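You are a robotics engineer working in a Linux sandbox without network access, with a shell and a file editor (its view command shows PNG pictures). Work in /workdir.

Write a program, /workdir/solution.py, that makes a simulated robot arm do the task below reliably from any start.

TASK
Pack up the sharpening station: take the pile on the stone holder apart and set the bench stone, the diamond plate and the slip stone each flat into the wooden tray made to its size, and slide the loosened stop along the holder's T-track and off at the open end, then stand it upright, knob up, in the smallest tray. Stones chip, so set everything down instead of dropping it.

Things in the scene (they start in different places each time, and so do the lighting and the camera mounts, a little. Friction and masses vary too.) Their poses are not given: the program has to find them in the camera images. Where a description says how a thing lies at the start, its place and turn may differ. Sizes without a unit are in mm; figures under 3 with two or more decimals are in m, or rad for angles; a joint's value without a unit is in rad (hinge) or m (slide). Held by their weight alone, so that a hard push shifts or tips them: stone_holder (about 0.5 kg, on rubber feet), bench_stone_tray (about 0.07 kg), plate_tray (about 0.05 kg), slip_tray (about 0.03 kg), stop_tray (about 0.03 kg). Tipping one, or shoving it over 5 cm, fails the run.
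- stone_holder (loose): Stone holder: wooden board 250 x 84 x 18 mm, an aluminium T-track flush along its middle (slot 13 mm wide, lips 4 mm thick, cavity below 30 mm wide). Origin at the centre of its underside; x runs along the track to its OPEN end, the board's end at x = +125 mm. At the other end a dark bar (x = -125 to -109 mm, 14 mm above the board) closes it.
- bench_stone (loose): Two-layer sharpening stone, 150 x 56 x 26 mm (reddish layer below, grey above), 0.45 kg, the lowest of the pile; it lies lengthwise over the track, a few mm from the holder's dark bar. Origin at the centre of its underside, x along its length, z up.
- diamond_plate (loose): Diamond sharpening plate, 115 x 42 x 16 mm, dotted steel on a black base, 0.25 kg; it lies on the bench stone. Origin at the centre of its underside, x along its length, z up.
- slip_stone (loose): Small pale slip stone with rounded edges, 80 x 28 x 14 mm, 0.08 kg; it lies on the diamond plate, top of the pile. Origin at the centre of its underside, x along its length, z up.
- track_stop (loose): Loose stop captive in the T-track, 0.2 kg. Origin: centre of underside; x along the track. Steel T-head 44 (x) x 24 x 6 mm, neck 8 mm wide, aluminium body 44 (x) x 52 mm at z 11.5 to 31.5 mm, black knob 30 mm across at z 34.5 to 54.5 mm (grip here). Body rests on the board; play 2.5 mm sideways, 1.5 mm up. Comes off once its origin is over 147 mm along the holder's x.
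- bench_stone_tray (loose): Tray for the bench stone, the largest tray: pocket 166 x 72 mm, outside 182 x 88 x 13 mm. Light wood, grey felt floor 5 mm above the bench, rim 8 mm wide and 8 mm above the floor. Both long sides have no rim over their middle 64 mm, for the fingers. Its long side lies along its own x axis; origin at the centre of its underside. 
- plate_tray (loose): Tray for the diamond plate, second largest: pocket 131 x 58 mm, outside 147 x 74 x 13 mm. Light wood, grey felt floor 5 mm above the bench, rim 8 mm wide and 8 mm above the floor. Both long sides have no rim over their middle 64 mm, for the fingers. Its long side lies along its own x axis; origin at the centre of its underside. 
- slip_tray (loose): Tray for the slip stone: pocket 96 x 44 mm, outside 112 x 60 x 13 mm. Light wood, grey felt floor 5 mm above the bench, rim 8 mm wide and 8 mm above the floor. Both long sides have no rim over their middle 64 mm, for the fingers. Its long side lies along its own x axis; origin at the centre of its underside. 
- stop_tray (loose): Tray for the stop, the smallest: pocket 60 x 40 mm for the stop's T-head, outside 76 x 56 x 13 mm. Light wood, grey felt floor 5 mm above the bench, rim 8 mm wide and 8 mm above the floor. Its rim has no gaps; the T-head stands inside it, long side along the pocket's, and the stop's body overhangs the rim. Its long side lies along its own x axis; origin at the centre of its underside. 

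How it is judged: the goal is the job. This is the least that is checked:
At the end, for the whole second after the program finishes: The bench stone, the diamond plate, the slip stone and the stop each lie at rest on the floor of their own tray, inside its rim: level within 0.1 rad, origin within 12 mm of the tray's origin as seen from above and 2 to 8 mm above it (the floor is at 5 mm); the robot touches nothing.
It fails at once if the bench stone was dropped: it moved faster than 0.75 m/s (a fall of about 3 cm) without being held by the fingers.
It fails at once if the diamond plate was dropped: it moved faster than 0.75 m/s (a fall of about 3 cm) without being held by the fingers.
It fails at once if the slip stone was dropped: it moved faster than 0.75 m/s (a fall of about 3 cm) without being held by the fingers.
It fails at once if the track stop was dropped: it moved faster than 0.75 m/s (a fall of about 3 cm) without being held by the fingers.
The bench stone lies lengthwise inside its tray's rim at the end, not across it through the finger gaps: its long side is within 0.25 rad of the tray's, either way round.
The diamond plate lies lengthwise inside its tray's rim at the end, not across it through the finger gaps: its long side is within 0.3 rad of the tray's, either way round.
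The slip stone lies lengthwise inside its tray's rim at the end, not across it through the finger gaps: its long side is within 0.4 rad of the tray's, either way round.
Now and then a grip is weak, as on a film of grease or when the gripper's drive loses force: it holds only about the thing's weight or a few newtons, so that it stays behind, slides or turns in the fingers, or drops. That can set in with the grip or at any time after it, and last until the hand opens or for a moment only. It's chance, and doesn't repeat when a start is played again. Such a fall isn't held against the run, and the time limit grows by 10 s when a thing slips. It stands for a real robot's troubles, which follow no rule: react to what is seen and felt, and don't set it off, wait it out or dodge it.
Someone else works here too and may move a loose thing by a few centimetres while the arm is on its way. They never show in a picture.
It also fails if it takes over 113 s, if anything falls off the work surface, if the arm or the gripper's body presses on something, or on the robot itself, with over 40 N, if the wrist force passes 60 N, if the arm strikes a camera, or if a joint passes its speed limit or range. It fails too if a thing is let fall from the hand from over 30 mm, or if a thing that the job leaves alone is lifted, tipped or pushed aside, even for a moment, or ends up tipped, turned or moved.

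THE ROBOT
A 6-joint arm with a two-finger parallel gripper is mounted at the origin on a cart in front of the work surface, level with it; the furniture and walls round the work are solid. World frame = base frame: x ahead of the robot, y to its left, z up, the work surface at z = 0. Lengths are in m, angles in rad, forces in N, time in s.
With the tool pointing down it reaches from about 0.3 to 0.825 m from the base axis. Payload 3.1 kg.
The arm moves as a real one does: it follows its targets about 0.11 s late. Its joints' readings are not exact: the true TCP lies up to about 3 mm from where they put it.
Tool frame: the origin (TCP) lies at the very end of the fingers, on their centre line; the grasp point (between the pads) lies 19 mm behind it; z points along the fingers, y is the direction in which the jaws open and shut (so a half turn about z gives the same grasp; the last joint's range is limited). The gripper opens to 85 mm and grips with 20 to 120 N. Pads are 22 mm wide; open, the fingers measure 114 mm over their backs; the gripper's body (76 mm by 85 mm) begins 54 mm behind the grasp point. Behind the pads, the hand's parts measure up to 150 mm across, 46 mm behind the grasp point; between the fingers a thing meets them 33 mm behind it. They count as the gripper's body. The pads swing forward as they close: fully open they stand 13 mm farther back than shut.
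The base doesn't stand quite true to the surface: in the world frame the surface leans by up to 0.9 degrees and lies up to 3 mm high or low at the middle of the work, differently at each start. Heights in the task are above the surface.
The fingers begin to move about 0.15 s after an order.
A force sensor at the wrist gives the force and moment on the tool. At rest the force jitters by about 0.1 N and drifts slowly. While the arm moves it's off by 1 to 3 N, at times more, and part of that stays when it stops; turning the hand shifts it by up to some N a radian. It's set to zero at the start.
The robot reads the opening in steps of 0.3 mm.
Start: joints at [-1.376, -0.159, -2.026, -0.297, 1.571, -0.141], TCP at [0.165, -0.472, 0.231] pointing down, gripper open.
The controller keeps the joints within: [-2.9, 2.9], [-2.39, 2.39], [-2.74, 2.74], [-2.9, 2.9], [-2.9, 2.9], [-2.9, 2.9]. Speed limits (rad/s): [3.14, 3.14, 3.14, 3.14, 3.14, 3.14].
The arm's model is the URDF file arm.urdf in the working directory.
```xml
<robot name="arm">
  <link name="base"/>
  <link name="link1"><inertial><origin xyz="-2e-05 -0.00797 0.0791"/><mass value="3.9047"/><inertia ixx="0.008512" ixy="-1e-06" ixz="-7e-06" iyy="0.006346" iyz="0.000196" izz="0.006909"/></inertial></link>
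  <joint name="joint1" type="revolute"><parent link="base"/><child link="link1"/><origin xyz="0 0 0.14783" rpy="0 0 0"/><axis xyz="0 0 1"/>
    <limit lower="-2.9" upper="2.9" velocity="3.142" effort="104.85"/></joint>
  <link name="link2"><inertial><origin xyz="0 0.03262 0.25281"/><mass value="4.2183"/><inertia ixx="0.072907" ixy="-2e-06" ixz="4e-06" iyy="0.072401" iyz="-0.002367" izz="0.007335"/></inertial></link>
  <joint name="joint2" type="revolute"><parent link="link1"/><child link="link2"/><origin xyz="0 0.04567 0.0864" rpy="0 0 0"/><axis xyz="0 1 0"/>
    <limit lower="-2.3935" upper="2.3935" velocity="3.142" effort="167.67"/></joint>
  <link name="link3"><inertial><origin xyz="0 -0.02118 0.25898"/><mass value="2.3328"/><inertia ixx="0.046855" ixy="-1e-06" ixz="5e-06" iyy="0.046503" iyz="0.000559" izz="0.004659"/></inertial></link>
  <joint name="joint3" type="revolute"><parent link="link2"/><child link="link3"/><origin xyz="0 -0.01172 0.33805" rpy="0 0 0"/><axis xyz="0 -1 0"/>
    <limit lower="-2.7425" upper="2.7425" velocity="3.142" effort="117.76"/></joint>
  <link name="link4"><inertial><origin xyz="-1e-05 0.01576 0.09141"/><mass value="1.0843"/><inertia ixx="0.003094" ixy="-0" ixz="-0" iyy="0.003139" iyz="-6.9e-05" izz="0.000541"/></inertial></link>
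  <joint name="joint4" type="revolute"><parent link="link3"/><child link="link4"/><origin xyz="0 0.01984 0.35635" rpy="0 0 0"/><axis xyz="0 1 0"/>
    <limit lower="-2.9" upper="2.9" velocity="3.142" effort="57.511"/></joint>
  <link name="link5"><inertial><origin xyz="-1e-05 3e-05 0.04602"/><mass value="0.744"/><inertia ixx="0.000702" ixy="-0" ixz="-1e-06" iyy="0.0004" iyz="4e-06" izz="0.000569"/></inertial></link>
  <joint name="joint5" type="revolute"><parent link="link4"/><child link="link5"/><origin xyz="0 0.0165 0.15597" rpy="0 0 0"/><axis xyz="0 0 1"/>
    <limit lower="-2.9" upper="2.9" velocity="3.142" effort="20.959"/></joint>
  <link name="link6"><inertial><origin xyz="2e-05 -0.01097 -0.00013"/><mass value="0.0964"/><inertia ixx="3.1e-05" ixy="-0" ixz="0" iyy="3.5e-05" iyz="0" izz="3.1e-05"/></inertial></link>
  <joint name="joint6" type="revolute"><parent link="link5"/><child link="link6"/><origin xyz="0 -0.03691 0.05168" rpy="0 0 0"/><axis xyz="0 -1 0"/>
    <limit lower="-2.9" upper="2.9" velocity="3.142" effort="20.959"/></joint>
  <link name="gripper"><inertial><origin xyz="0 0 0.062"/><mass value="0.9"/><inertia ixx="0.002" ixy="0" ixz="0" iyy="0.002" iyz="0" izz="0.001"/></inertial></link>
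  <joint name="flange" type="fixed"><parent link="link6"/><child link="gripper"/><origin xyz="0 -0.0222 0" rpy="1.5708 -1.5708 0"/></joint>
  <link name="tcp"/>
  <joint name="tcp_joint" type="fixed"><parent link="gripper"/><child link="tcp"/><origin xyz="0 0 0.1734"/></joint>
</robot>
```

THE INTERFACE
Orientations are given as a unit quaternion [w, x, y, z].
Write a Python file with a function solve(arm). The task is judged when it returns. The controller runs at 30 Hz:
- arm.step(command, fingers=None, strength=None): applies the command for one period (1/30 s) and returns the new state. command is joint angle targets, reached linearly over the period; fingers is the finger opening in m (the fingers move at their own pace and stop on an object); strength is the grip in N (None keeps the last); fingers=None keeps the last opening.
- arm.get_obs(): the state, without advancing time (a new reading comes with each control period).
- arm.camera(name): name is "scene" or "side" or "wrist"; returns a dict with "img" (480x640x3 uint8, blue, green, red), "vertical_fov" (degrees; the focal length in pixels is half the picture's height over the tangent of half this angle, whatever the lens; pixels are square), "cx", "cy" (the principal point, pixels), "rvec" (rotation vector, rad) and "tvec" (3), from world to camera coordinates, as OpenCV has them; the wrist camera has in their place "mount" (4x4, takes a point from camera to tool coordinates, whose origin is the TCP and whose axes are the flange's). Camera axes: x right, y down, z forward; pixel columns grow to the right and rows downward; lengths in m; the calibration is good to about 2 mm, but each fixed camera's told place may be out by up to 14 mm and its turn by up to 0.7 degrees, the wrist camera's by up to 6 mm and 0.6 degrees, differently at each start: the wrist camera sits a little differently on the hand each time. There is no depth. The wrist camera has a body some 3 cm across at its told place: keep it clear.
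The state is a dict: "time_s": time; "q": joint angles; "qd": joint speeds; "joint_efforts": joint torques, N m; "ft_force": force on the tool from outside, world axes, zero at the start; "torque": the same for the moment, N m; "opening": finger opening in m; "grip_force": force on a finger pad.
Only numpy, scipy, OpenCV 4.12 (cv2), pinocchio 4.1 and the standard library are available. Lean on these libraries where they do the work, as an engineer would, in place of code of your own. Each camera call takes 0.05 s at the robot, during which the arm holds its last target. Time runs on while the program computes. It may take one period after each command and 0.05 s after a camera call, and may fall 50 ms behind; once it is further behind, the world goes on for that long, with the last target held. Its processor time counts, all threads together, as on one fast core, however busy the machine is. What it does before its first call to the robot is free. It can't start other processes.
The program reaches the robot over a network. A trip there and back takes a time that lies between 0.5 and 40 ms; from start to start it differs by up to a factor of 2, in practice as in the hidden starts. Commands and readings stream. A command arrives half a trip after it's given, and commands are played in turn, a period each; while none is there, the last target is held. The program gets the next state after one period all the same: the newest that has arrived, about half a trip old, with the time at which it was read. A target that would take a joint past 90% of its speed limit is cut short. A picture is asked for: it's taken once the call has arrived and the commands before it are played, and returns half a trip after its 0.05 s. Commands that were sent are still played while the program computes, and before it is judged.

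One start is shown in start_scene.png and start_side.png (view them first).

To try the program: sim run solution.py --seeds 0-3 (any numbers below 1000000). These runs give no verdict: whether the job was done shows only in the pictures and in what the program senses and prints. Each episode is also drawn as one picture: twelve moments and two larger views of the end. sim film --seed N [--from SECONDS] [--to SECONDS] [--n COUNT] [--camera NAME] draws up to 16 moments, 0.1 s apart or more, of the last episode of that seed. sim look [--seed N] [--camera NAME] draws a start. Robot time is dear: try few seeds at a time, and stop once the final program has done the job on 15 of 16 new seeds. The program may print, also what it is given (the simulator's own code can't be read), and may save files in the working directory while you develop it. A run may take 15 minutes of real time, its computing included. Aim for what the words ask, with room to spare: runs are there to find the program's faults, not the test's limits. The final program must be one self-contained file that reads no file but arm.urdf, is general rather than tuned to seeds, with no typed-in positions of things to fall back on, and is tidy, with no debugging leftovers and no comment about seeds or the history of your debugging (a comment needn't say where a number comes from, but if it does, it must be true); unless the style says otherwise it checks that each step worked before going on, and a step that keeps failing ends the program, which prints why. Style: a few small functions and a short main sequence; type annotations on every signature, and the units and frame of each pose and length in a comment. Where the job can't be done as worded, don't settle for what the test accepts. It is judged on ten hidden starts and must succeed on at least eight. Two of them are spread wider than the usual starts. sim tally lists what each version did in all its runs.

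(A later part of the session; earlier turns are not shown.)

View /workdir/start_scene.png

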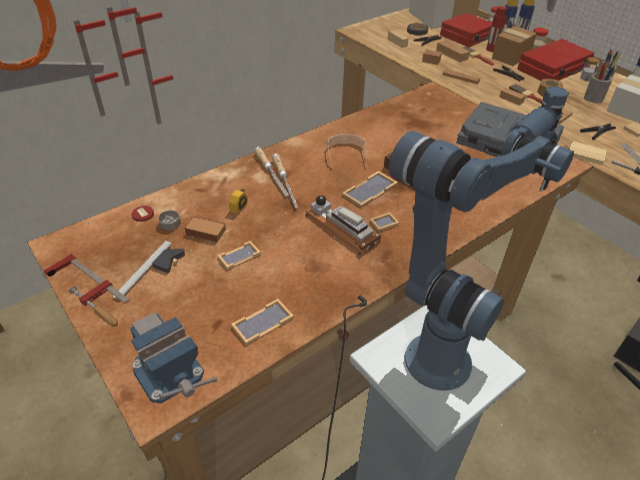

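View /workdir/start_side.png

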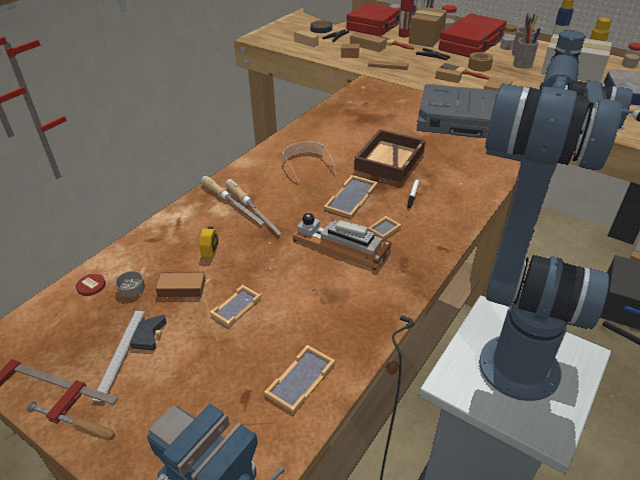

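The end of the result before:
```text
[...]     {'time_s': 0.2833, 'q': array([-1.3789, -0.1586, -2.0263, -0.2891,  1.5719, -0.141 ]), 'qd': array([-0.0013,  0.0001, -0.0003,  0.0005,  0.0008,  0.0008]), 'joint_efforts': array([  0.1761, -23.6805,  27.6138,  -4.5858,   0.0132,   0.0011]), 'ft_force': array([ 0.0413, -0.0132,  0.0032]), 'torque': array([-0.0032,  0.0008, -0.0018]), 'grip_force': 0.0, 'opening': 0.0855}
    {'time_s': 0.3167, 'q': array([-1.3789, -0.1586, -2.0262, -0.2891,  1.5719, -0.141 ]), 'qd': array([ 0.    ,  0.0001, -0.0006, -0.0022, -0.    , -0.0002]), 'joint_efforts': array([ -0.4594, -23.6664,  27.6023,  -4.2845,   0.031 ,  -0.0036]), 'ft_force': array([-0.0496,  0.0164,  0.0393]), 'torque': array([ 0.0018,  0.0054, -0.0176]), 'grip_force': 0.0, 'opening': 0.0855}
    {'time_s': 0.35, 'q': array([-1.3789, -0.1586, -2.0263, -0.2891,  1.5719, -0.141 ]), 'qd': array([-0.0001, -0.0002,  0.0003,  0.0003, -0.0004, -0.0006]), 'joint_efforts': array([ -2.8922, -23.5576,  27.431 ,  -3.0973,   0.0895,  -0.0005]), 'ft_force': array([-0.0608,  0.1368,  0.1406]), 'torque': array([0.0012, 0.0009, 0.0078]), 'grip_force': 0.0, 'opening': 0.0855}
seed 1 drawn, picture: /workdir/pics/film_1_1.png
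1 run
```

```bash
cd /workdir; cat > dev/p1.py <<'E'
import numpy as np, pinocchio as pin, pickle, time, os
from scipy.spatial.transform import Rotation as Rot
m=pin.buildModelFromUrdf('arm.urdf'); d=m.createData(); F=m.getFrameId('tcp')
def fk(q):
    pin.framesForwardKinematics(m,d,q); return d.oMf[F].homogeneous.copy()
def ik(T,q):
    q=q.copy()
    for _ in range(100):
        e=pin.log6(pin.SE3(np.linalg.inv(fk(q))@T)).vector
        if np.linalg.norm(e)<1e-6: break
        dq=np.linalg.solve(pin.computeFrameJacobian(m,d,q,F),e); q+=dq*min(1,.3/np.abs(dq).max())
    return q
def down(x,y,z,yaw):
    T=np.eye(4); T[:3,:3]=Rot.from_euler('xz',[np.pi,yaw]).as_matrix(); T[:3,3]=x,y,z; return T
def solve(arm):
    q=arm.get_obs()['q']; out=[]; log=[]
    for n in ['scene','side']: out.append((n,arm.camera(n),None))
    for P in [(.52,-.2,.38,-.3),(.55,0,.38,0),(.52,.22,.38,.3),(.55,.22,.2,1.57),(.55,.05,.2,0),(.55,0,.13,0),(.55,-.15,.2,-1.57)]:
        q1=ik(down(*P),q); n=int(30*max(1,np.abs(q1-q).max()/1.0))
        for i in range(1,n+1):
            s=i/n; s=s**3*(10-15*s+6*s*s); o=arm.step(q+(q1-q)*s); log.append((q+(q1-q)*s,o))
        q=q1
        for i in range(15): o=arm.step(q); log.append((q,o))
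        out.append(('wrist',arm.camera('wrist'),arm.get_obs()))
    k=len(os.listdir('data'))
    pickle.dump((out,log),open(f'data/p1_{k}.pkl','wb'))
E
sim run dev/p1.py --seeds 1; sim run dev/p1.py --seeds 5; ls data
python3 -c "
import pickle,cv2,numpy as np
for k in (0,1):
  out,log=pickle.load(open(f'data/p1_{k}.pkl','rb'))
  I=[o[1]['img'] for o in out]
  cv2.imwrite(f'/tmp/m{k}.png',np.vstack([np.hstack(I[i:i+3]) for i in (0,3,6)]))
  print({a:b for a,b in out[3][1].items() if a!='img'})
"
```

View /tmp/m0.png

View /tmp/m1.png

```text
seed 1: ran (13.47 s)
  peaks (forces smoothed over 0.04 s; joint_speed as a share of its limit): {'wrist_N': 4.83, 'joint_speed': 0.59}
seed 1 drawn, picture: /workdir/pics/film_2_1.png
1 run
seed 5: ran (13.47 s)
  peaks (forces smoothed over 0.04 s; joint_speed as a share of its limit): {'wrist_N': 5.01, 'joint_speed': 0.59}
seed 5 drawn, picture: /workdir/pics/film_3_5.png
1 run
p1_0.pkl
p1_1.pkl
{'vertical_fov': 66.97631336218284, 'cx': 319.7601436260836, 'cy': 234.22894719609855, 'mount': array([[ 1.53957453e-04, -9.46999164e-01, -3.21235986e-01,
         8.34669200e-02],
       [ 9.99999964e-01,  2.16674446e-04, -1.59487338e-04,
         9.78133279e-03],
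       [ 2.20638005e-04, -3.21235950e-01,  9.46999164e-01,
        -1.42768743e-01],
       [ 0.00000000e+00,  0.00000000e+00,  0.00000000e+00,
         1.00000000e+00]])}
{'vertical_fov': 66.97631336218284, 'cx': 319.7601436260836, 'cy': 234.22894719609855, 'mount': array([[ 1.53957453e-04, -9.46999164e-01, -3.21235986e-01,
         8.34640519e-02],
       [ 9.99999964e-01,  2.16674446e-04, -1.59487338e-04,
         9.77750252e-03],
       [ 2.20638005e-04, -3.21235950e-01,  9.46999164e-01,
        -1.42768625e-01],
       [ 0.00000000e+00,  0.00000000e+00,  0.00000000e+00,
         1.00000000e+00]])}
```

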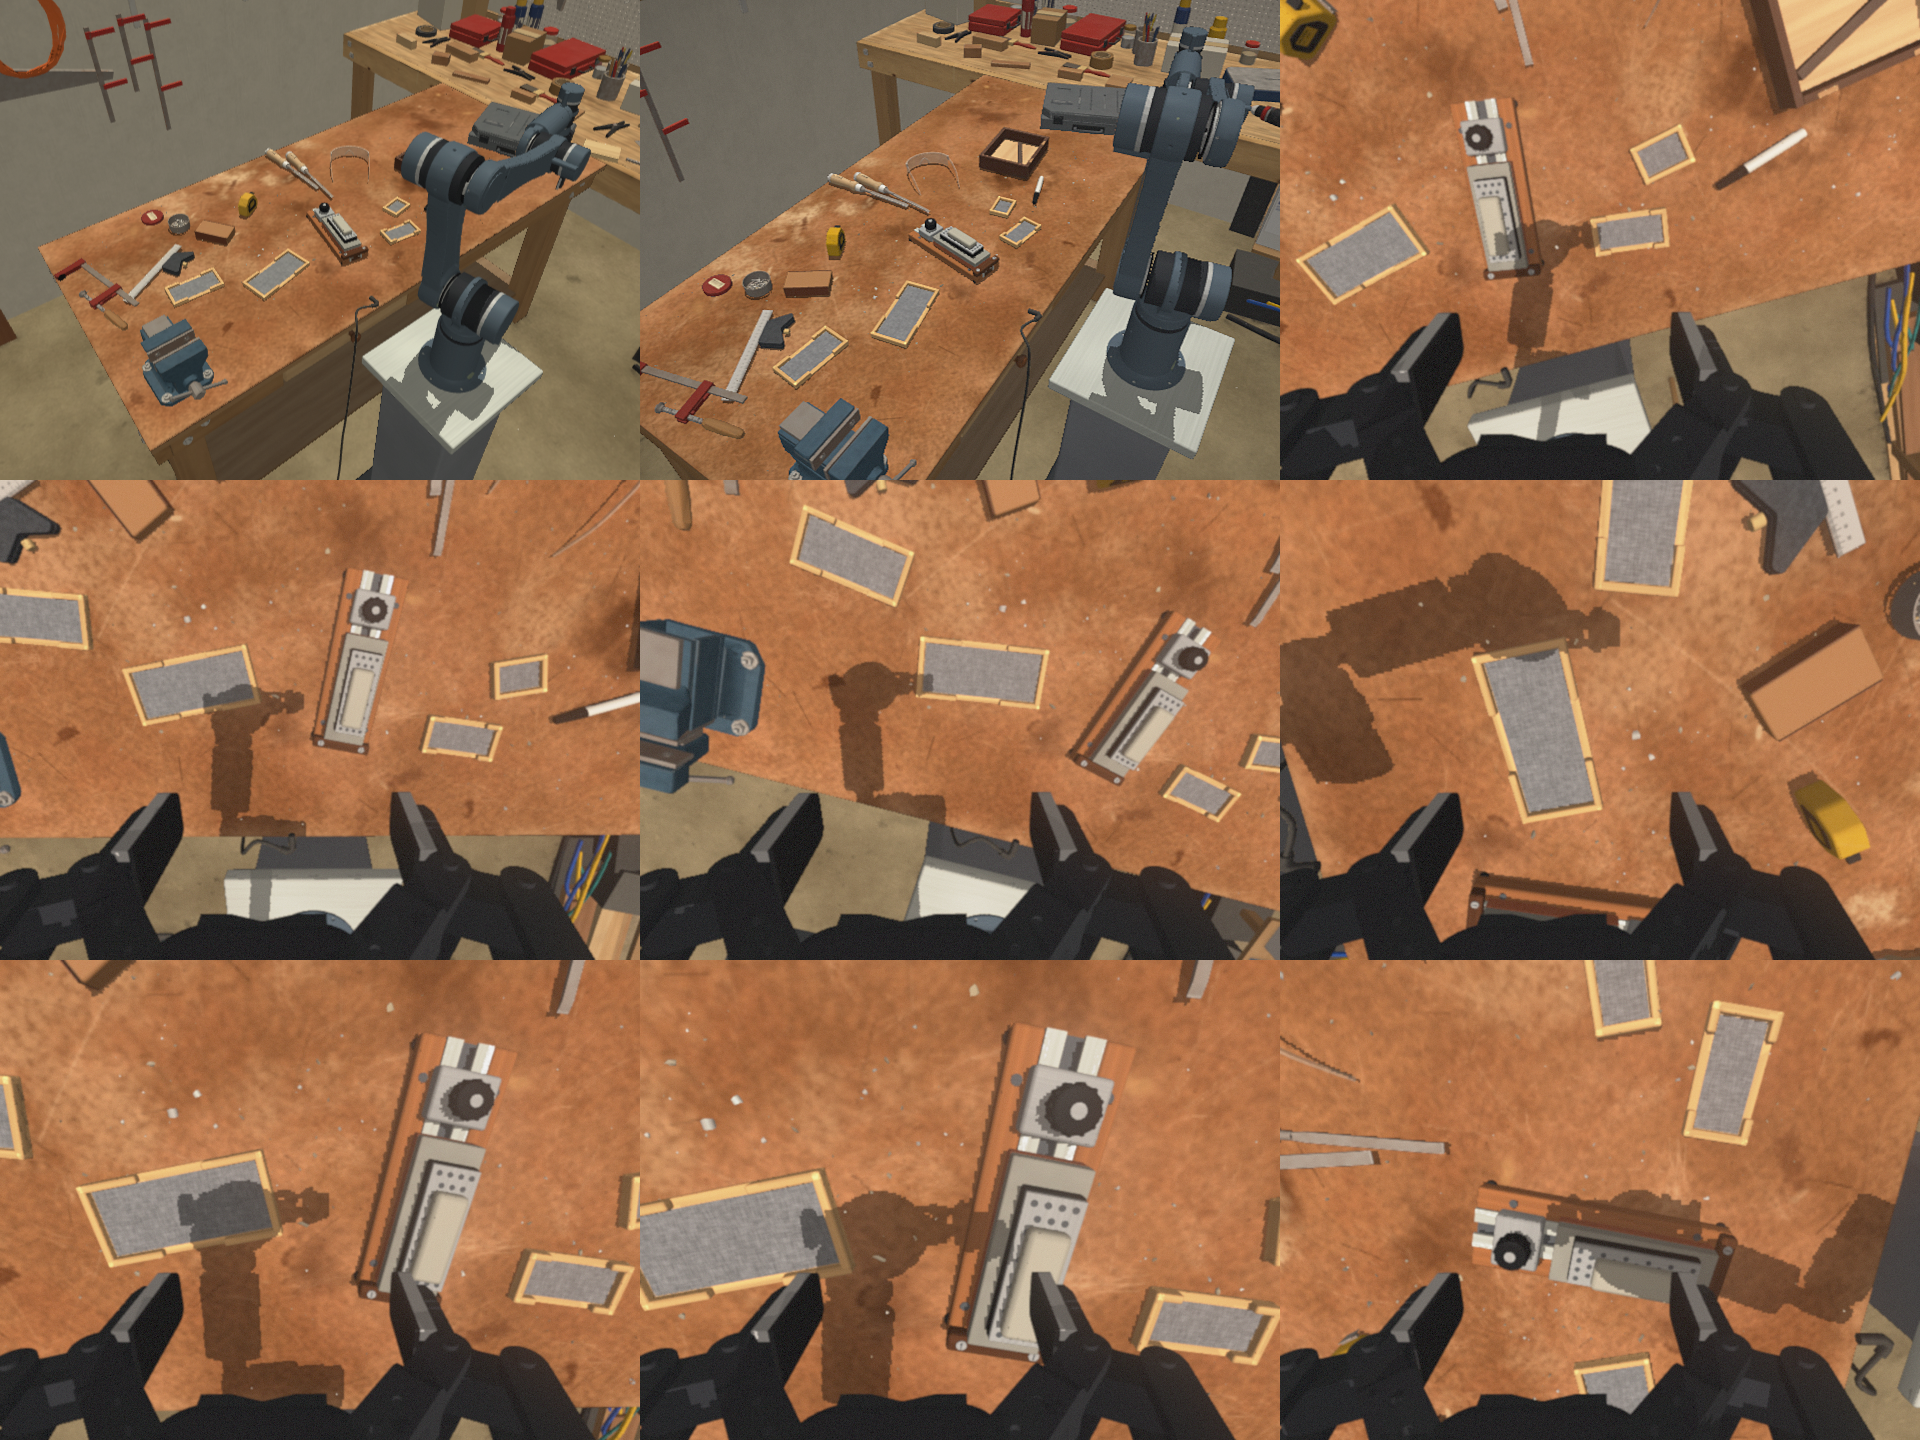

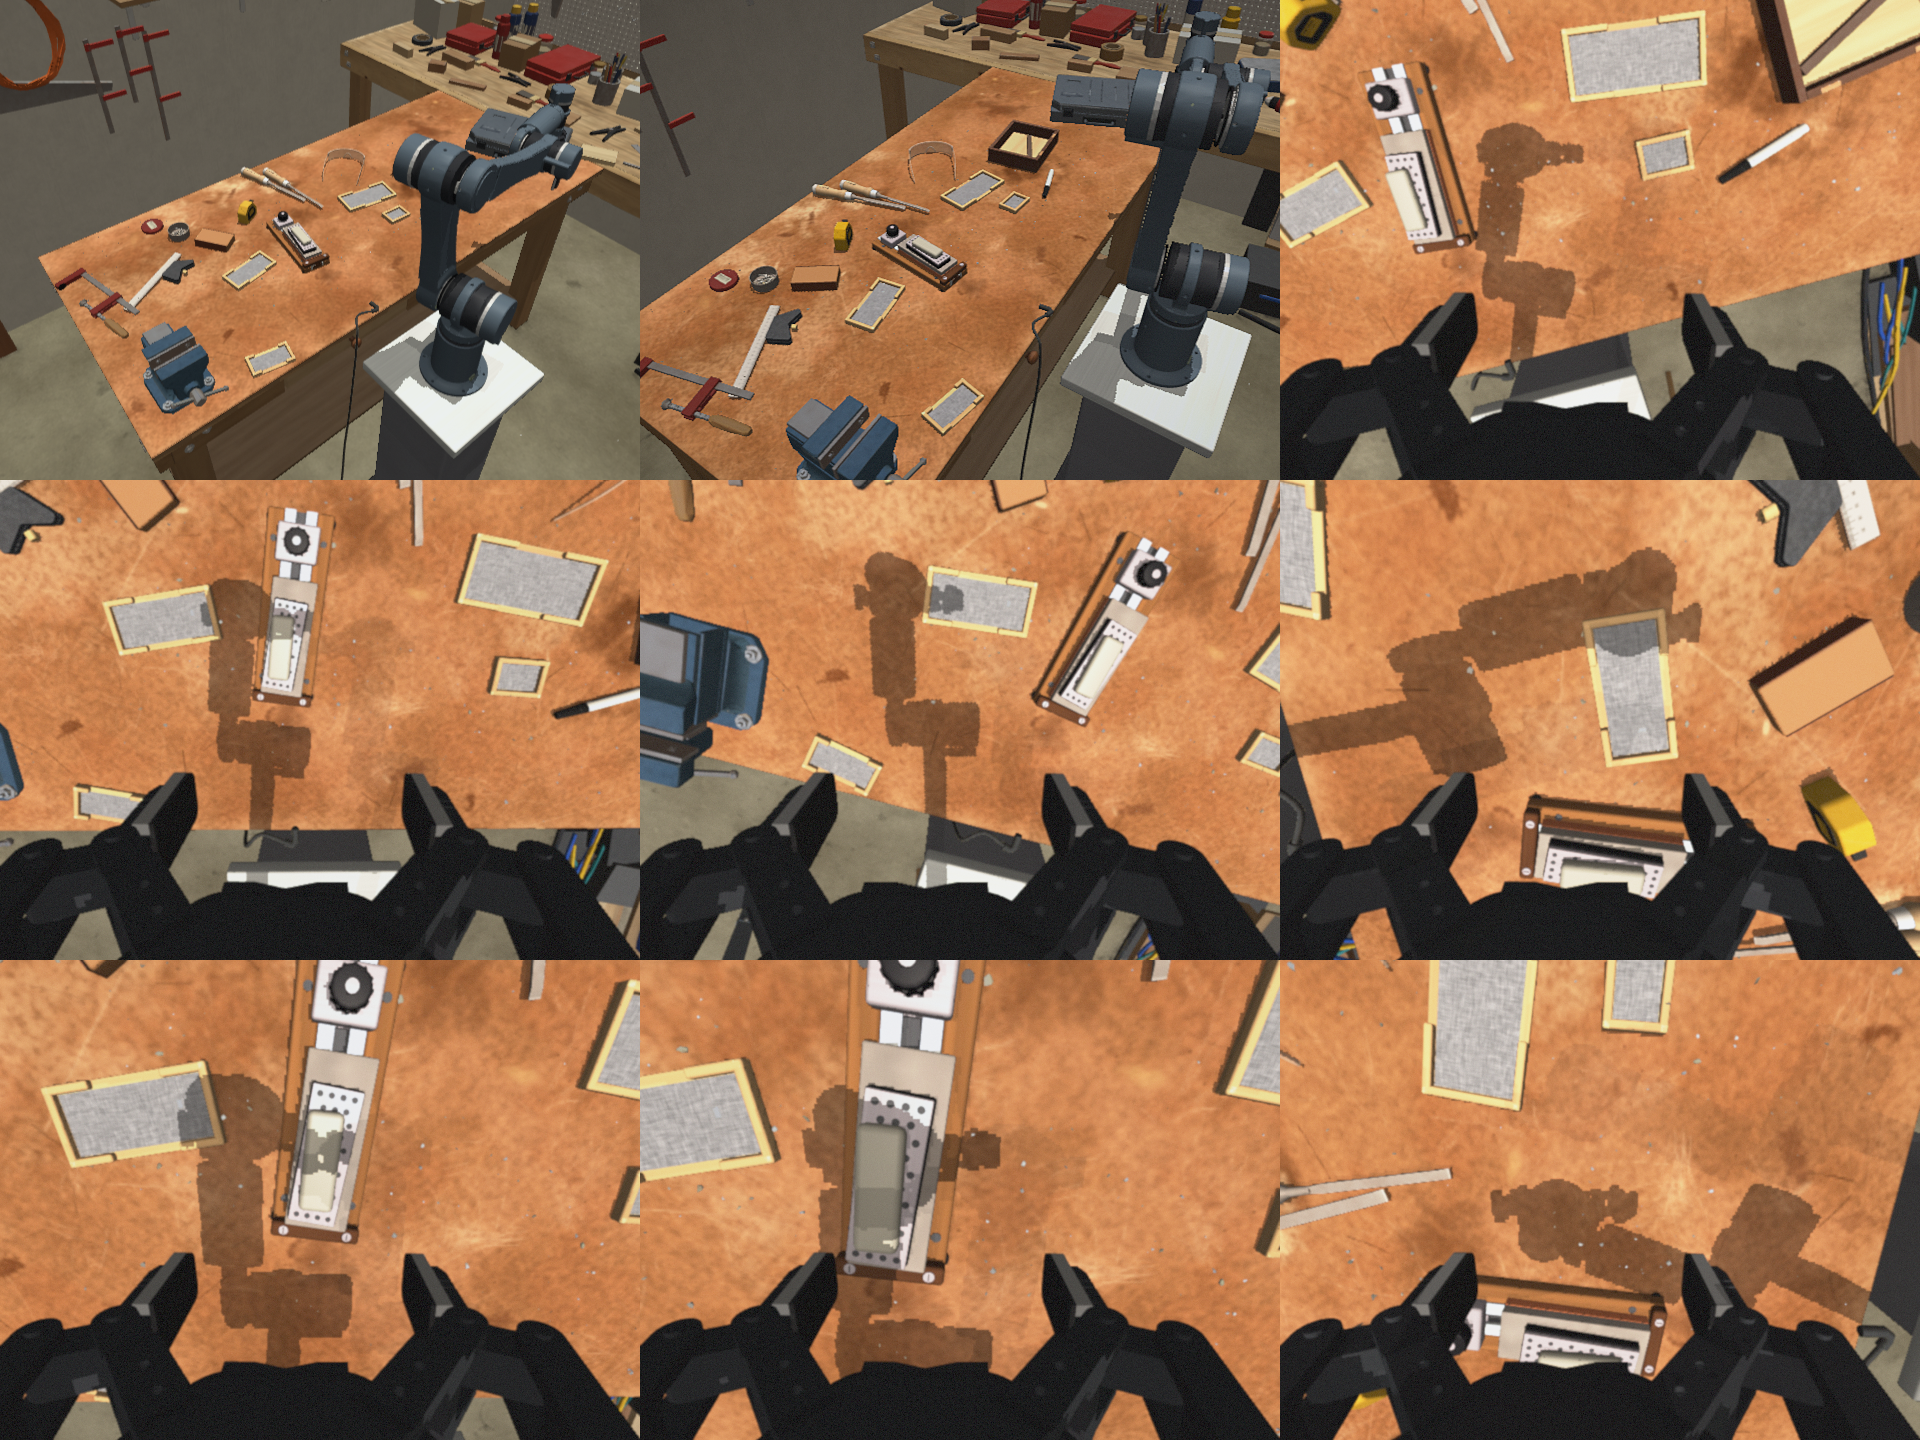

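```bash
cd /workdir; python3 -c "
import pickle,cv2,numpy as np
A=pickle.load(open('data/p1_0.pkl','rb'))[0];B=pickle.load(open('data/p1_1.pkl','rb'))[0]
z=lambda I,x,y,w,h:cv2.resize(I[y:y+h,x:x+w],None,fx=3,fy=3,interpolation=cv2.INTER_CUBIC)
cv2.imwrite('/tmp/m0.png',np.hstack([z(A[7][1]['img'],290,40,220,380),z(B[7][1]['img'],160,0,220,380),z(A[5][1]['img'],170,0,220,380)]))
out,log=pickle.load(open('data/p1_0.pkl','rb'))
np.set_printoptions(precision=4,suppress=True,linewidth=150)
for c,o in log[::6]: print(round(o['time_s'],2),(o['q']-c),o['ft_force'])
"
```

View /tmp/m0.png

```text
0.2 [-0.0003 -0.0001 -0.     -0.0001 -0.      0.    ] [-0.0746 -0.0552 -0.1149]
0.4 [-0.0725 -0.0111 -0.0409 -0.0285 -0.0037  0.0046] [ 0.0937 -0.3045 -0.2364]
0.6 [-0.1998 -0.0342 -0.1186 -0.0852 -0.0046  0.0135] [-1.6215 -0.2188 -0.8556]
0.8 [-0.2361 -0.0398 -0.1407 -0.103  -0.0039  0.0157] [ 1.0937 -1.2658  0.1626]
1.0 [-0.1293 -0.0267 -0.0832 -0.0618  0.0043  0.0103] [3.4687 3.2528 2.0174]
1.2 [-0.0135 -0.0102 -0.0118 -0.0092  0.005   0.0034] [2.2239 4.5439 0.3843]
1.4 [ 0.0019 -0.0035 -0.001   0.0004  0.0027  0.001 ] [1.5218 2.8002 0.2144]
1.6 [ 0.0019 -0.0009 -0.0003  0.0005  0.0012  0.0004] [ 1.3887  3.1313 -0.0305]
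1.89 [-0.0052  0.0003  0.0003  0.0004  0.0003 -0.0011] [1.4673 2.9692 0.1514]
2.09 [-0.0691  0.0046  0.0043  0.0002 -0.0092 -0.0135] [-1.6989 -5.6473  0.0511]
2.29 [-0.1037  0.0119  0.0114  0.     -0.0083 -0.02  ] [3.0862 3.6164 0.7684]
2.49 [-0.0884  0.012   0.0138 -0.0002 -0.0083 -0.0178] [ 2.1354  4.5291 -0.1484]
2.69 [-0.0267  0.0086  0.011  -0.0003 -0.0032 -0.0084] [1.3203 3.1674 0.701 ]
2.89 [-0.0009  0.0041  0.0048 -0.0003 -0.0004 -0.0018] [1.0763 4.2372 0.142 ]
3.09 [-0.0004  0.0013  0.0016 -0.0003 -0.0004 -0.0006] [1.1096 4.2382 0.0108]
3.38 [-0.0006  0.0001  0.0003 -0.0003 -0.0004 -0.0002] [ 1.2242  4.0551 -0.0166]
3.58 [-0.0333 -0.0037 -0.0035 -0.0002 -0.0005 -0.0077] [ 1.1791  3.9802 -0.4114]
3.78 [-0.0951 -0.0156 -0.0155  0.0007 -0.0064 -0.0224] [1.859  4.2643 0.9614]
3.98 [-0.1104 -0.0179 -0.02    0.0012 -0.0069 -0.0268] [ 0.6331  5.0424 -0.5988]
4.18 [-0.0583 -0.0134 -0.0156  0.0015 -0.0069 -0.0162] [0.8003 4.6247 0.0195]
4.38 [-0.0045 -0.0071 -0.0086  0.0015  0.0019 -0.0026] [0.4606 6.1622 0.3002]
4.58 [ 0.001  -0.0024 -0.003   0.0015  0.0017 -0.0001] [0.9307 4.7603 0.0454]
4.78 [ 0.001  -0.0006 -0.001   0.0015  0.0011 -0.    ] [ 0.7821  4.9707 -0.1579]
5.08 [ 0.0011 -0.0016  0.0032  0.0065  0.0003  0.0127] [0.7226 4.9315 0.108 ]
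5.28 [ 0.0026 -0.0142  0.0382  0.0434  0.0002  0.1115] [0.7328 4.6095 1.0613]
5.47 [ 0.0049 -0.0282  0.0708  0.0893  0.0002  0.2277] [0.1801 5.387  0.6272]
5.67 [ 0.0053 -0.033   0.0826  0.1075  0.0002  0.2735] [-0.1071  6.5716 -0.0769]
5.88 [ 0.0046 -0.0254  0.0668  0.0863  0.0002  0.2185] [-1.803   6.5689 -0.2233]
6.08 [ 0.0033 -0.0104  0.0338  0.0394  0.0002  0.0986] [-2.3345  5.5498  0.427 ]
6.28 [ 0.0024 -0.0004  0.0107  0.0056  0.0002  0.0134] [-3.2729  6.4284  0.1409]
6.47 [0.0011 0.     0.0036 0.0006 0.0002 0.0015] [-2.8851  6.3097 -0.14  ]
6.67 [0.0003 0.     0.0012 0.0002 0.0002 0.0004] [-2.9731  6.2911  0.034 ]
6.97 [ 0.0053  0.0021  0.0025  0.0002  0.0002 -0.0234] [-3.133   6.6715  0.2528]
7.17 [ 0.0311  0.0171  0.0131  0.0011  0.0003 -0.1312] [-3.4326  7.6089 -0.3068]
7.38 [ 0.0565  0.0293  0.0238  0.0021  0.0003 -0.2395] [-2.8438  6.617   0.2763]
7.58 [ 0.0625  0.0317  0.0266  0.0023 -0.0005 -0.2685] [-1.1421  5.9526 -0.0883]
7.78 [ 0.0438  0.025   0.0196  0.0018 -0.0006 -0.1991] [0.5128 4.2903 0.9817]
7.97 [ 0.0075  0.0137  0.0074  0.0007 -0.0083 -0.0777] [1.3724 5.1691 0.4992]
8.18 [-0.0075  0.0068  0.0005  0.0002 -0.0087 -0.0087] [1.4315 3.8929 0.0506]
8.38 [-0.0068  0.0024  0.0001  0.0002 -0.0039 -0.0011] [1.1555 3.7538 0.4565]
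8.57 [-0.0028  0.0006  0.      0.0002 -0.0016 -0.0004] [ 1.281   4.0098 -0.0982]
8.88 [ 0.0048 -0.006   0.0058  0.0107 -0.0005  0.0051] [1.0918 3.8874 0.3098]
9.07 [ 0.0273 -0.0264  0.0224  0.0413 -0.0003  0.0203] [1.1217 3.8103 0.5797]
9.28 [ 0.0305 -0.0307  0.0289  0.0564  0.0063  0.0257] [1.2323 4.36   0.1709]
9.47 [ 0.0217 -0.0213  0.0192  0.0388  0.0063  0.0182] [ 1.049   3.8317 -0.4504]
9.68 [ 0.0037 -0.0053  0.0037  0.0083  0.0049  0.0043] [ 1.7045  3.9404 -0.5226]
9.88 [-0.0023 -0.0009  0.0003  0.0002 -0.0018  0.0005] [1.1044 4.1697 0.0618]
10.07 [-0.0023 -0.0003  0.0001 -0.0001 -0.0018  0.0001] [ 1.2072  3.9393 -0.0495]
10.37 [-0.0013  0.0002 -0.0006 -0.001  -0.0013 -0.0052] [ 1.28    3.996  -0.0031]
10.57 [ 0.0196  0.0044 -0.014  -0.0186 -0.0004 -0.0869] [ 1.2889  4.2074 -0.441 ]
10.77 [ 0.054   0.0149 -0.0349 -0.0397  0.0052 -0.2046] [ 0.508   3.741  -0.9124]
10.97 [ 0.0672  0.0188 -0.043  -0.0507  0.0063 -0.2699] [1.5502 2.8412 1.5638]
11.17 [ 0.0607  0.0175 -0.039  -0.046   0.0063 -0.241 ] [ 0.5566  0.5098 -0.0902]
11.37 [ 0.0325  0.013  -0.0254 -0.0284  0.0063 -0.1351] [0.4743 0.3678 1.2503]
11.57 [ 0.0082  0.0087 -0.0119 -0.0106  0.0012 -0.0289] [-0.9283 -0.9909 -0.1178]
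11.77 [ 0.0027  0.0046 -0.0049 -0.0033 -0.0005 -0.0027] [-0.7486 -0.2611  0.0961]
11.97 [ 0.001   0.0014 -0.0017 -0.0012 -0.0005 -0.0006] [-0.6293 -0.809   0.0353]
```

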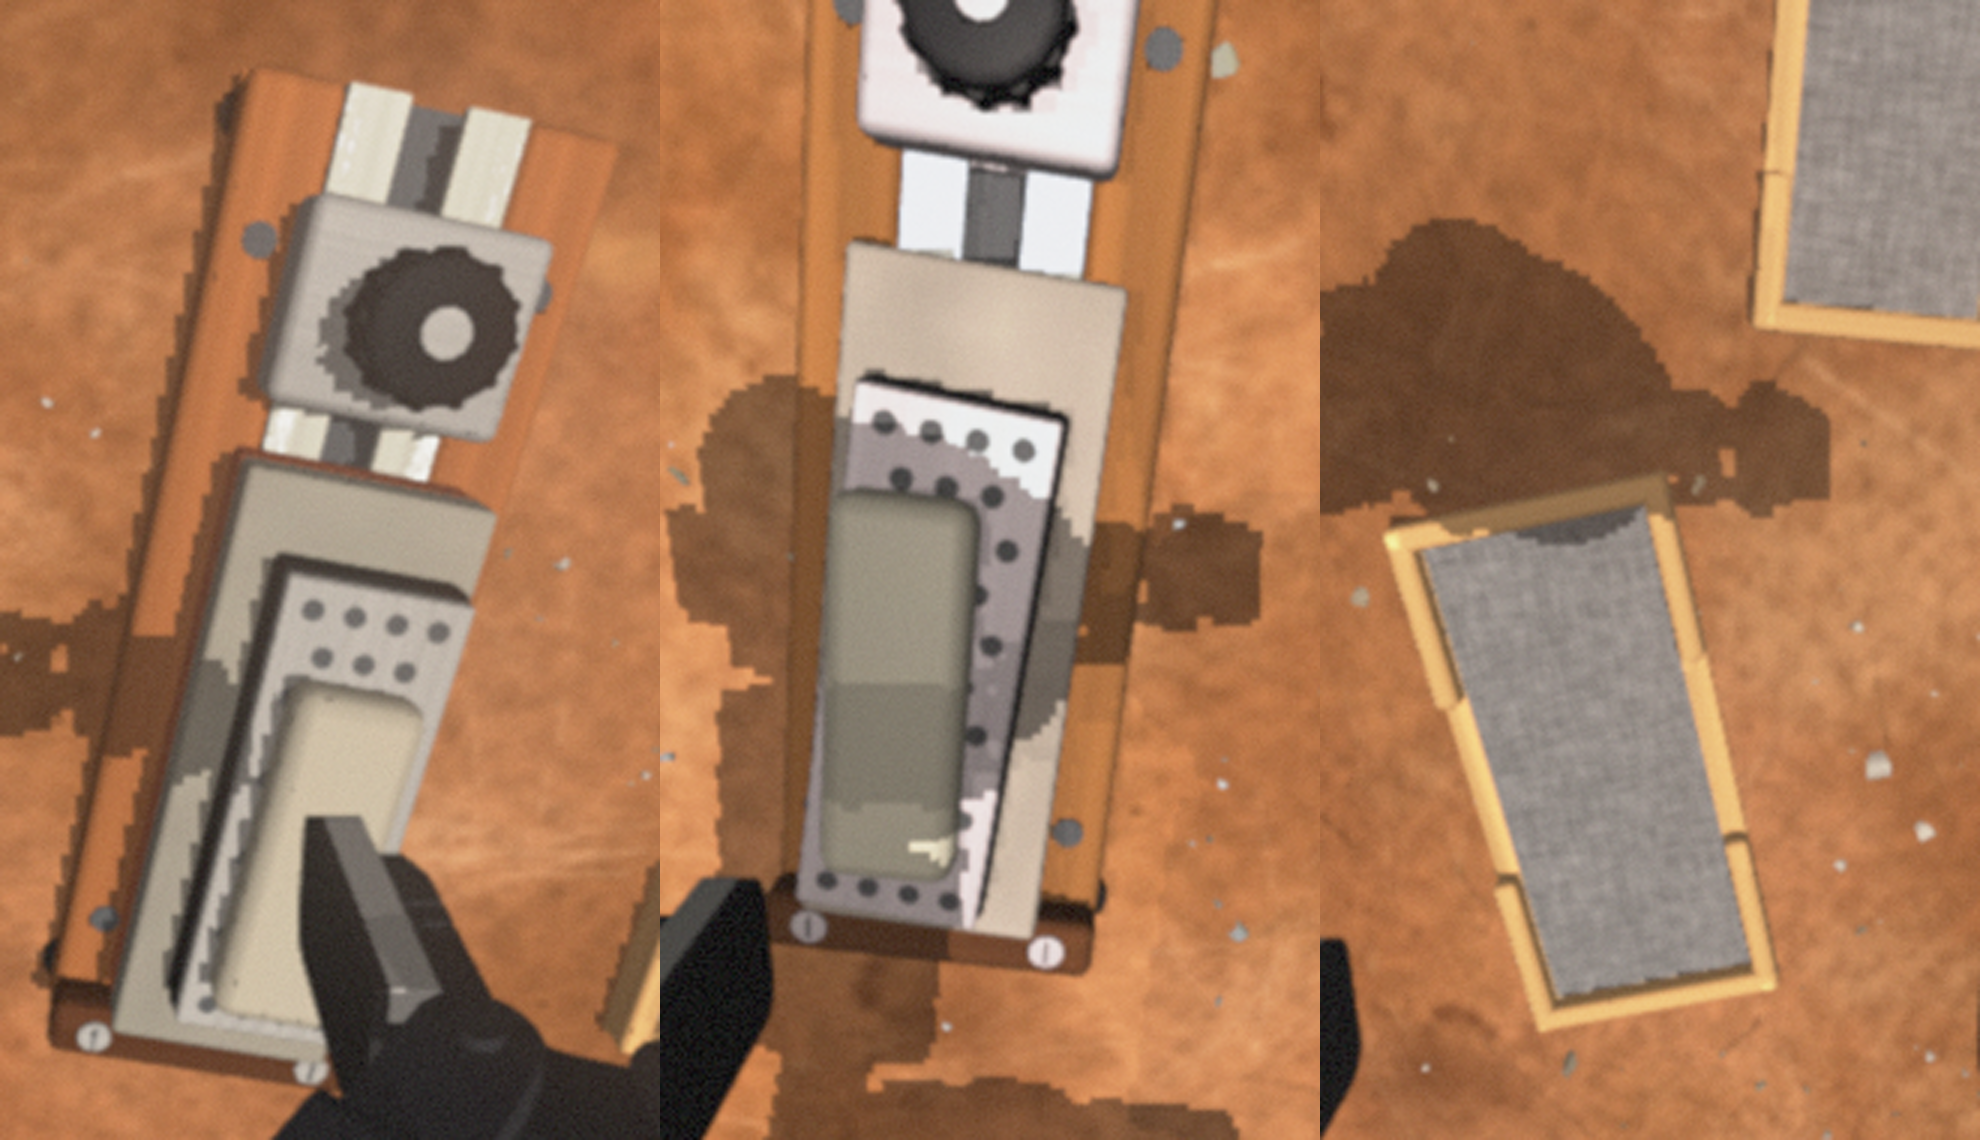

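```bash
cd /workdir; cat > dev/cal.py <<'E'
import pickle,cv2,numpy as np,sys,time
sys.path.insert(0,'dev')
from p1 import fk
from scipy.optimize import least_squares
from scipy.spatial.transform import Rotation as Rot
np.set_printoptions(precision=2,suppress=True,linewidth=170)
def pose(v):
    T=np.eye(4);T[:3,:3]=Rot.from_rotvec(v[3:]).as_matrix();T[:3,3]=v[:3];return T
def load(f):
    out=pickle.load(open(f,'rb'))[0]
    return [(c,o['q']) for n,c,o in out if n=='wrist']
def K(c,p):
    f=240/np.tan(np.radians(c['vertical_fov'])/2)*(1+p[9]); return np.array([[f,0,c['cx']+p[17]*1000],[0,f,c['cy']+p[18]*1000],[0,0,1]])
def cam(c,q,p):
    S=pose([0,0,p[6],p[7],p[8],0]); S[:2,3]=.52,0
    M=c['mount'].copy(); M[:3,3]+=p[:3]; M[:3,:3]=Rot.from_rotvec(p[3:6]).as_matrix()@M[:3,:3]
    return np.linalg.inv(S)@fk(q+p[11:17])@M
def back(c,q,p,uv):
    T=cam(c,q,p);k=K(c,p); n=(uv-k[:2,2])/k[0,0]; n=n*(1-p[10]*(n**2).sum(1,keepdims=True))
    r=np.c_[n,np.ones(len(n))]@T[:3,:3].T
    return T[:2,3]-r[:,:2]*T[2,3]/r[:,2:]
RES=.00125
G=np.array([[RES,0,-.3],[0,RES,-.55],[0,0,1]])
def H(c,q,p):
    T=np.linalg.inv(cam(c,q,p)); return K(c,p)@T[:3,[0,1,3]]@G
def match(V,p):
    O=[];Hs=[]
    for c,q in V:
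        I=c['img'].astype(np.float32)+4; L=np.log(I[...,1]); 
        ok=((I[...,2]>1.25*I[...,1])&(I[...,1]>1.2*I[...,0])&(I[...,2]>125)).astype(np.float32)
        h=H(c,q,p);Hs.append(h)
        w=lambda a:cv2.warpPerspective(a,h,(500,880),flags=cv2.INTER_LINEAR|cv2.WARP_INVERSE_MAP)
        L=w(L); O.append((cv2.GaussianBlur(L,(0,0),.8)-cv2.GaussianBlur(L,(0,0),4),cv2.blur(w(ok),(44,44))>.97))
    M=[]
    for i in range(len(V)):
      for j in range(i):
        a=[];b=[]
        for y in range(40,840,30):
          for x in range(40,460,30):
            if O[i][1][y,x] and O[j][1][y,x]:
                r=cv2.matchTemplate(O[j][0][y-34:y+35,x-34:x+35],O[i][0][y-16:y+17,x-16:x+17],cv2.TM_CCOEFF_NORMED)
                _,s,_,(u,v)=cv2.minMaxLoc(r)
                if s>.7 and 0<u<36 and 0<v<36:
                    du=.5*(r[v,u-1]-r[v,u+1])/(r[v,u-1]+r[v,u+1]-2*s);dv=.5*(r[v-1,u]-r[v+1,u])/(r[v-1,u]+r[v+1,u]-2*s)
                    a.append((x,y));b.append((x+u-18+du,y+v-18+dv))
        if a: M.append((i,j,cv2.perspectiveTransform(np.array([a],float),Hs[i])[0],cv2.perspectiveTransform(np.array([b],float),Hs[j])[0]))
    return M
if __name__=='__main__':
  for f in sys.argv[1:]:
    V=load(f);t=time.time();M=match(V,np.zeros(19));print(time.time()-t,[len(m[2]) for m in M])
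    base=np.array([.004]*3+[.007]*3+[.003,.01,.01]+[0,0]+[0]*8)
    for name,ex in [('base',{}),('f,k',{9:.01,10:.05}),('joints',{i:.003 for i in range(11,17)}),('all',{9:.01,10:.05,**{i:.003 for i in range(11,19)}})]:
        sg=base.copy()
        for k,v in ex.items(): sg[k]=v
        def res(x):
            p=x*sg; return np.concatenate([(back(*V[i],p,a)-back(*V[j],p,b)).ravel()/.001 for i,j,a,b in M]+[x])
        s=least_squares(res,np.zeros(19),loss='soft_l1',f_scale=.5)
        print(name,'med',np.median(abs(s.fun)).round(3),np.percentile(abs(s.fun),90).round(2),s.x*sg*1000)
E
python3 dev/cal.py data/p1_0.pkl data/p1_1.pkl
python3 -c "
import pickle,cv2,numpy as np
A=pickle.load(open('data/p1_0.pkl','rb'))[0];B=pickle.load(open('data/p1_1.pkl','rb'))[0]
R=[]
for I in (A[7][1]['img'][40:420,290:510],B[7][1]['img'][:380,160:380],A[8][1]['img'][100:480,260:480]):
  L=np.log(cv2.GaussianBlur(I.astype(np.float32),(0,0),.7)+3)
  R.append(np.vstack([np.clip(128+600*(L[...,2]-L[...,1]),0,255),np.clip(100+600*(L[...,1]-L[...,0]),0,255)]))
cv2.imwrite('/tmp/m0.png',cv2.resize(np.hstack(R),None,fx=1.8,fy=1.8))"
```

View /tmp/m0.png

```text
0.1095895767211914 [107, 73, 89, 17, 19, 26, 40, 53, 44, 16, 22, 22, 20, 6, 21, 46, 43, 38, 6, 25, 17]
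base med 0.173 0.58 [ 2.5   4.81  0.83 -2.34 -0.35  6.35  0.21  1.85 11.51  0.    0.    0.    0.    0.    0.    0.    0.    0.    0.  ]
f,k med 0.173 0.5 [ 2.23  4.83  1.49 -2.25 -0.33  6.3   0.47  1.91 12.31 -1.75 -0.72  0.    0.    0.    0.    0.    0.    0.    0.  ]
joints med 0.135 0.45 [ 1.38  4.96  0.82 -1.83  2.16  6.22  0.23  1.4  12.64  0.    0.    0.02  0.66  0.45  2.4  -0.85  0.71  0.    0.  ]
all med 0.13 0.45 [ 1.46  5.23  0.83 -1.88  2.35  6.48  0.31  0.97 12.41 -0.27 -0.08  0.02  0.95  0.74  2.14 -1.18  0.71  0.25 -0.19]
0.11394691467285156 [73, 49, 84, 10, 12, 13, 27, 49, 39, 6, 14, 25, 27, 3, 22, 34, 28, 26, 18, 11]
base med 0.185 0.67 [-2.68 -1.23 -0.59  0.73 -4.21 -1.49 -2.64 14.04  0.89  0.    0.    0.    0.    0.    0.    0.    0.    0.    0.  ]
f,k med 0.192 0.59 [-3.02 -1.13 -0.24  1.   -4.07 -1.46 -1.93 14.45  1.72 -2.18 -0.44  0.    0.    0.    0.    0.    0.    0.    0.  ]
joints med 0.177 0.54 [-4.5  -1.49 -0.37  0.24 -0.07 -1.93 -2.76 14.78  1.17  0.   -0.    0.1   0.94  0.72  3.5   0.53 -0.36  0.    0.  ]
all med 0.178 0.54 [-4.62 -1.12 -0.36  0.4   0.07 -1.54 -2.97 14.2   1.3   0.49  0.12  0.1   0.97  0.41  3.57 -0.17 -0.3   0.28  0.07]
[ WARN:0@0.023] global loadsave.cpp:1063 imwrite_ Unsupported depth image for selected encoder is fallbacked to CV_8U.
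```

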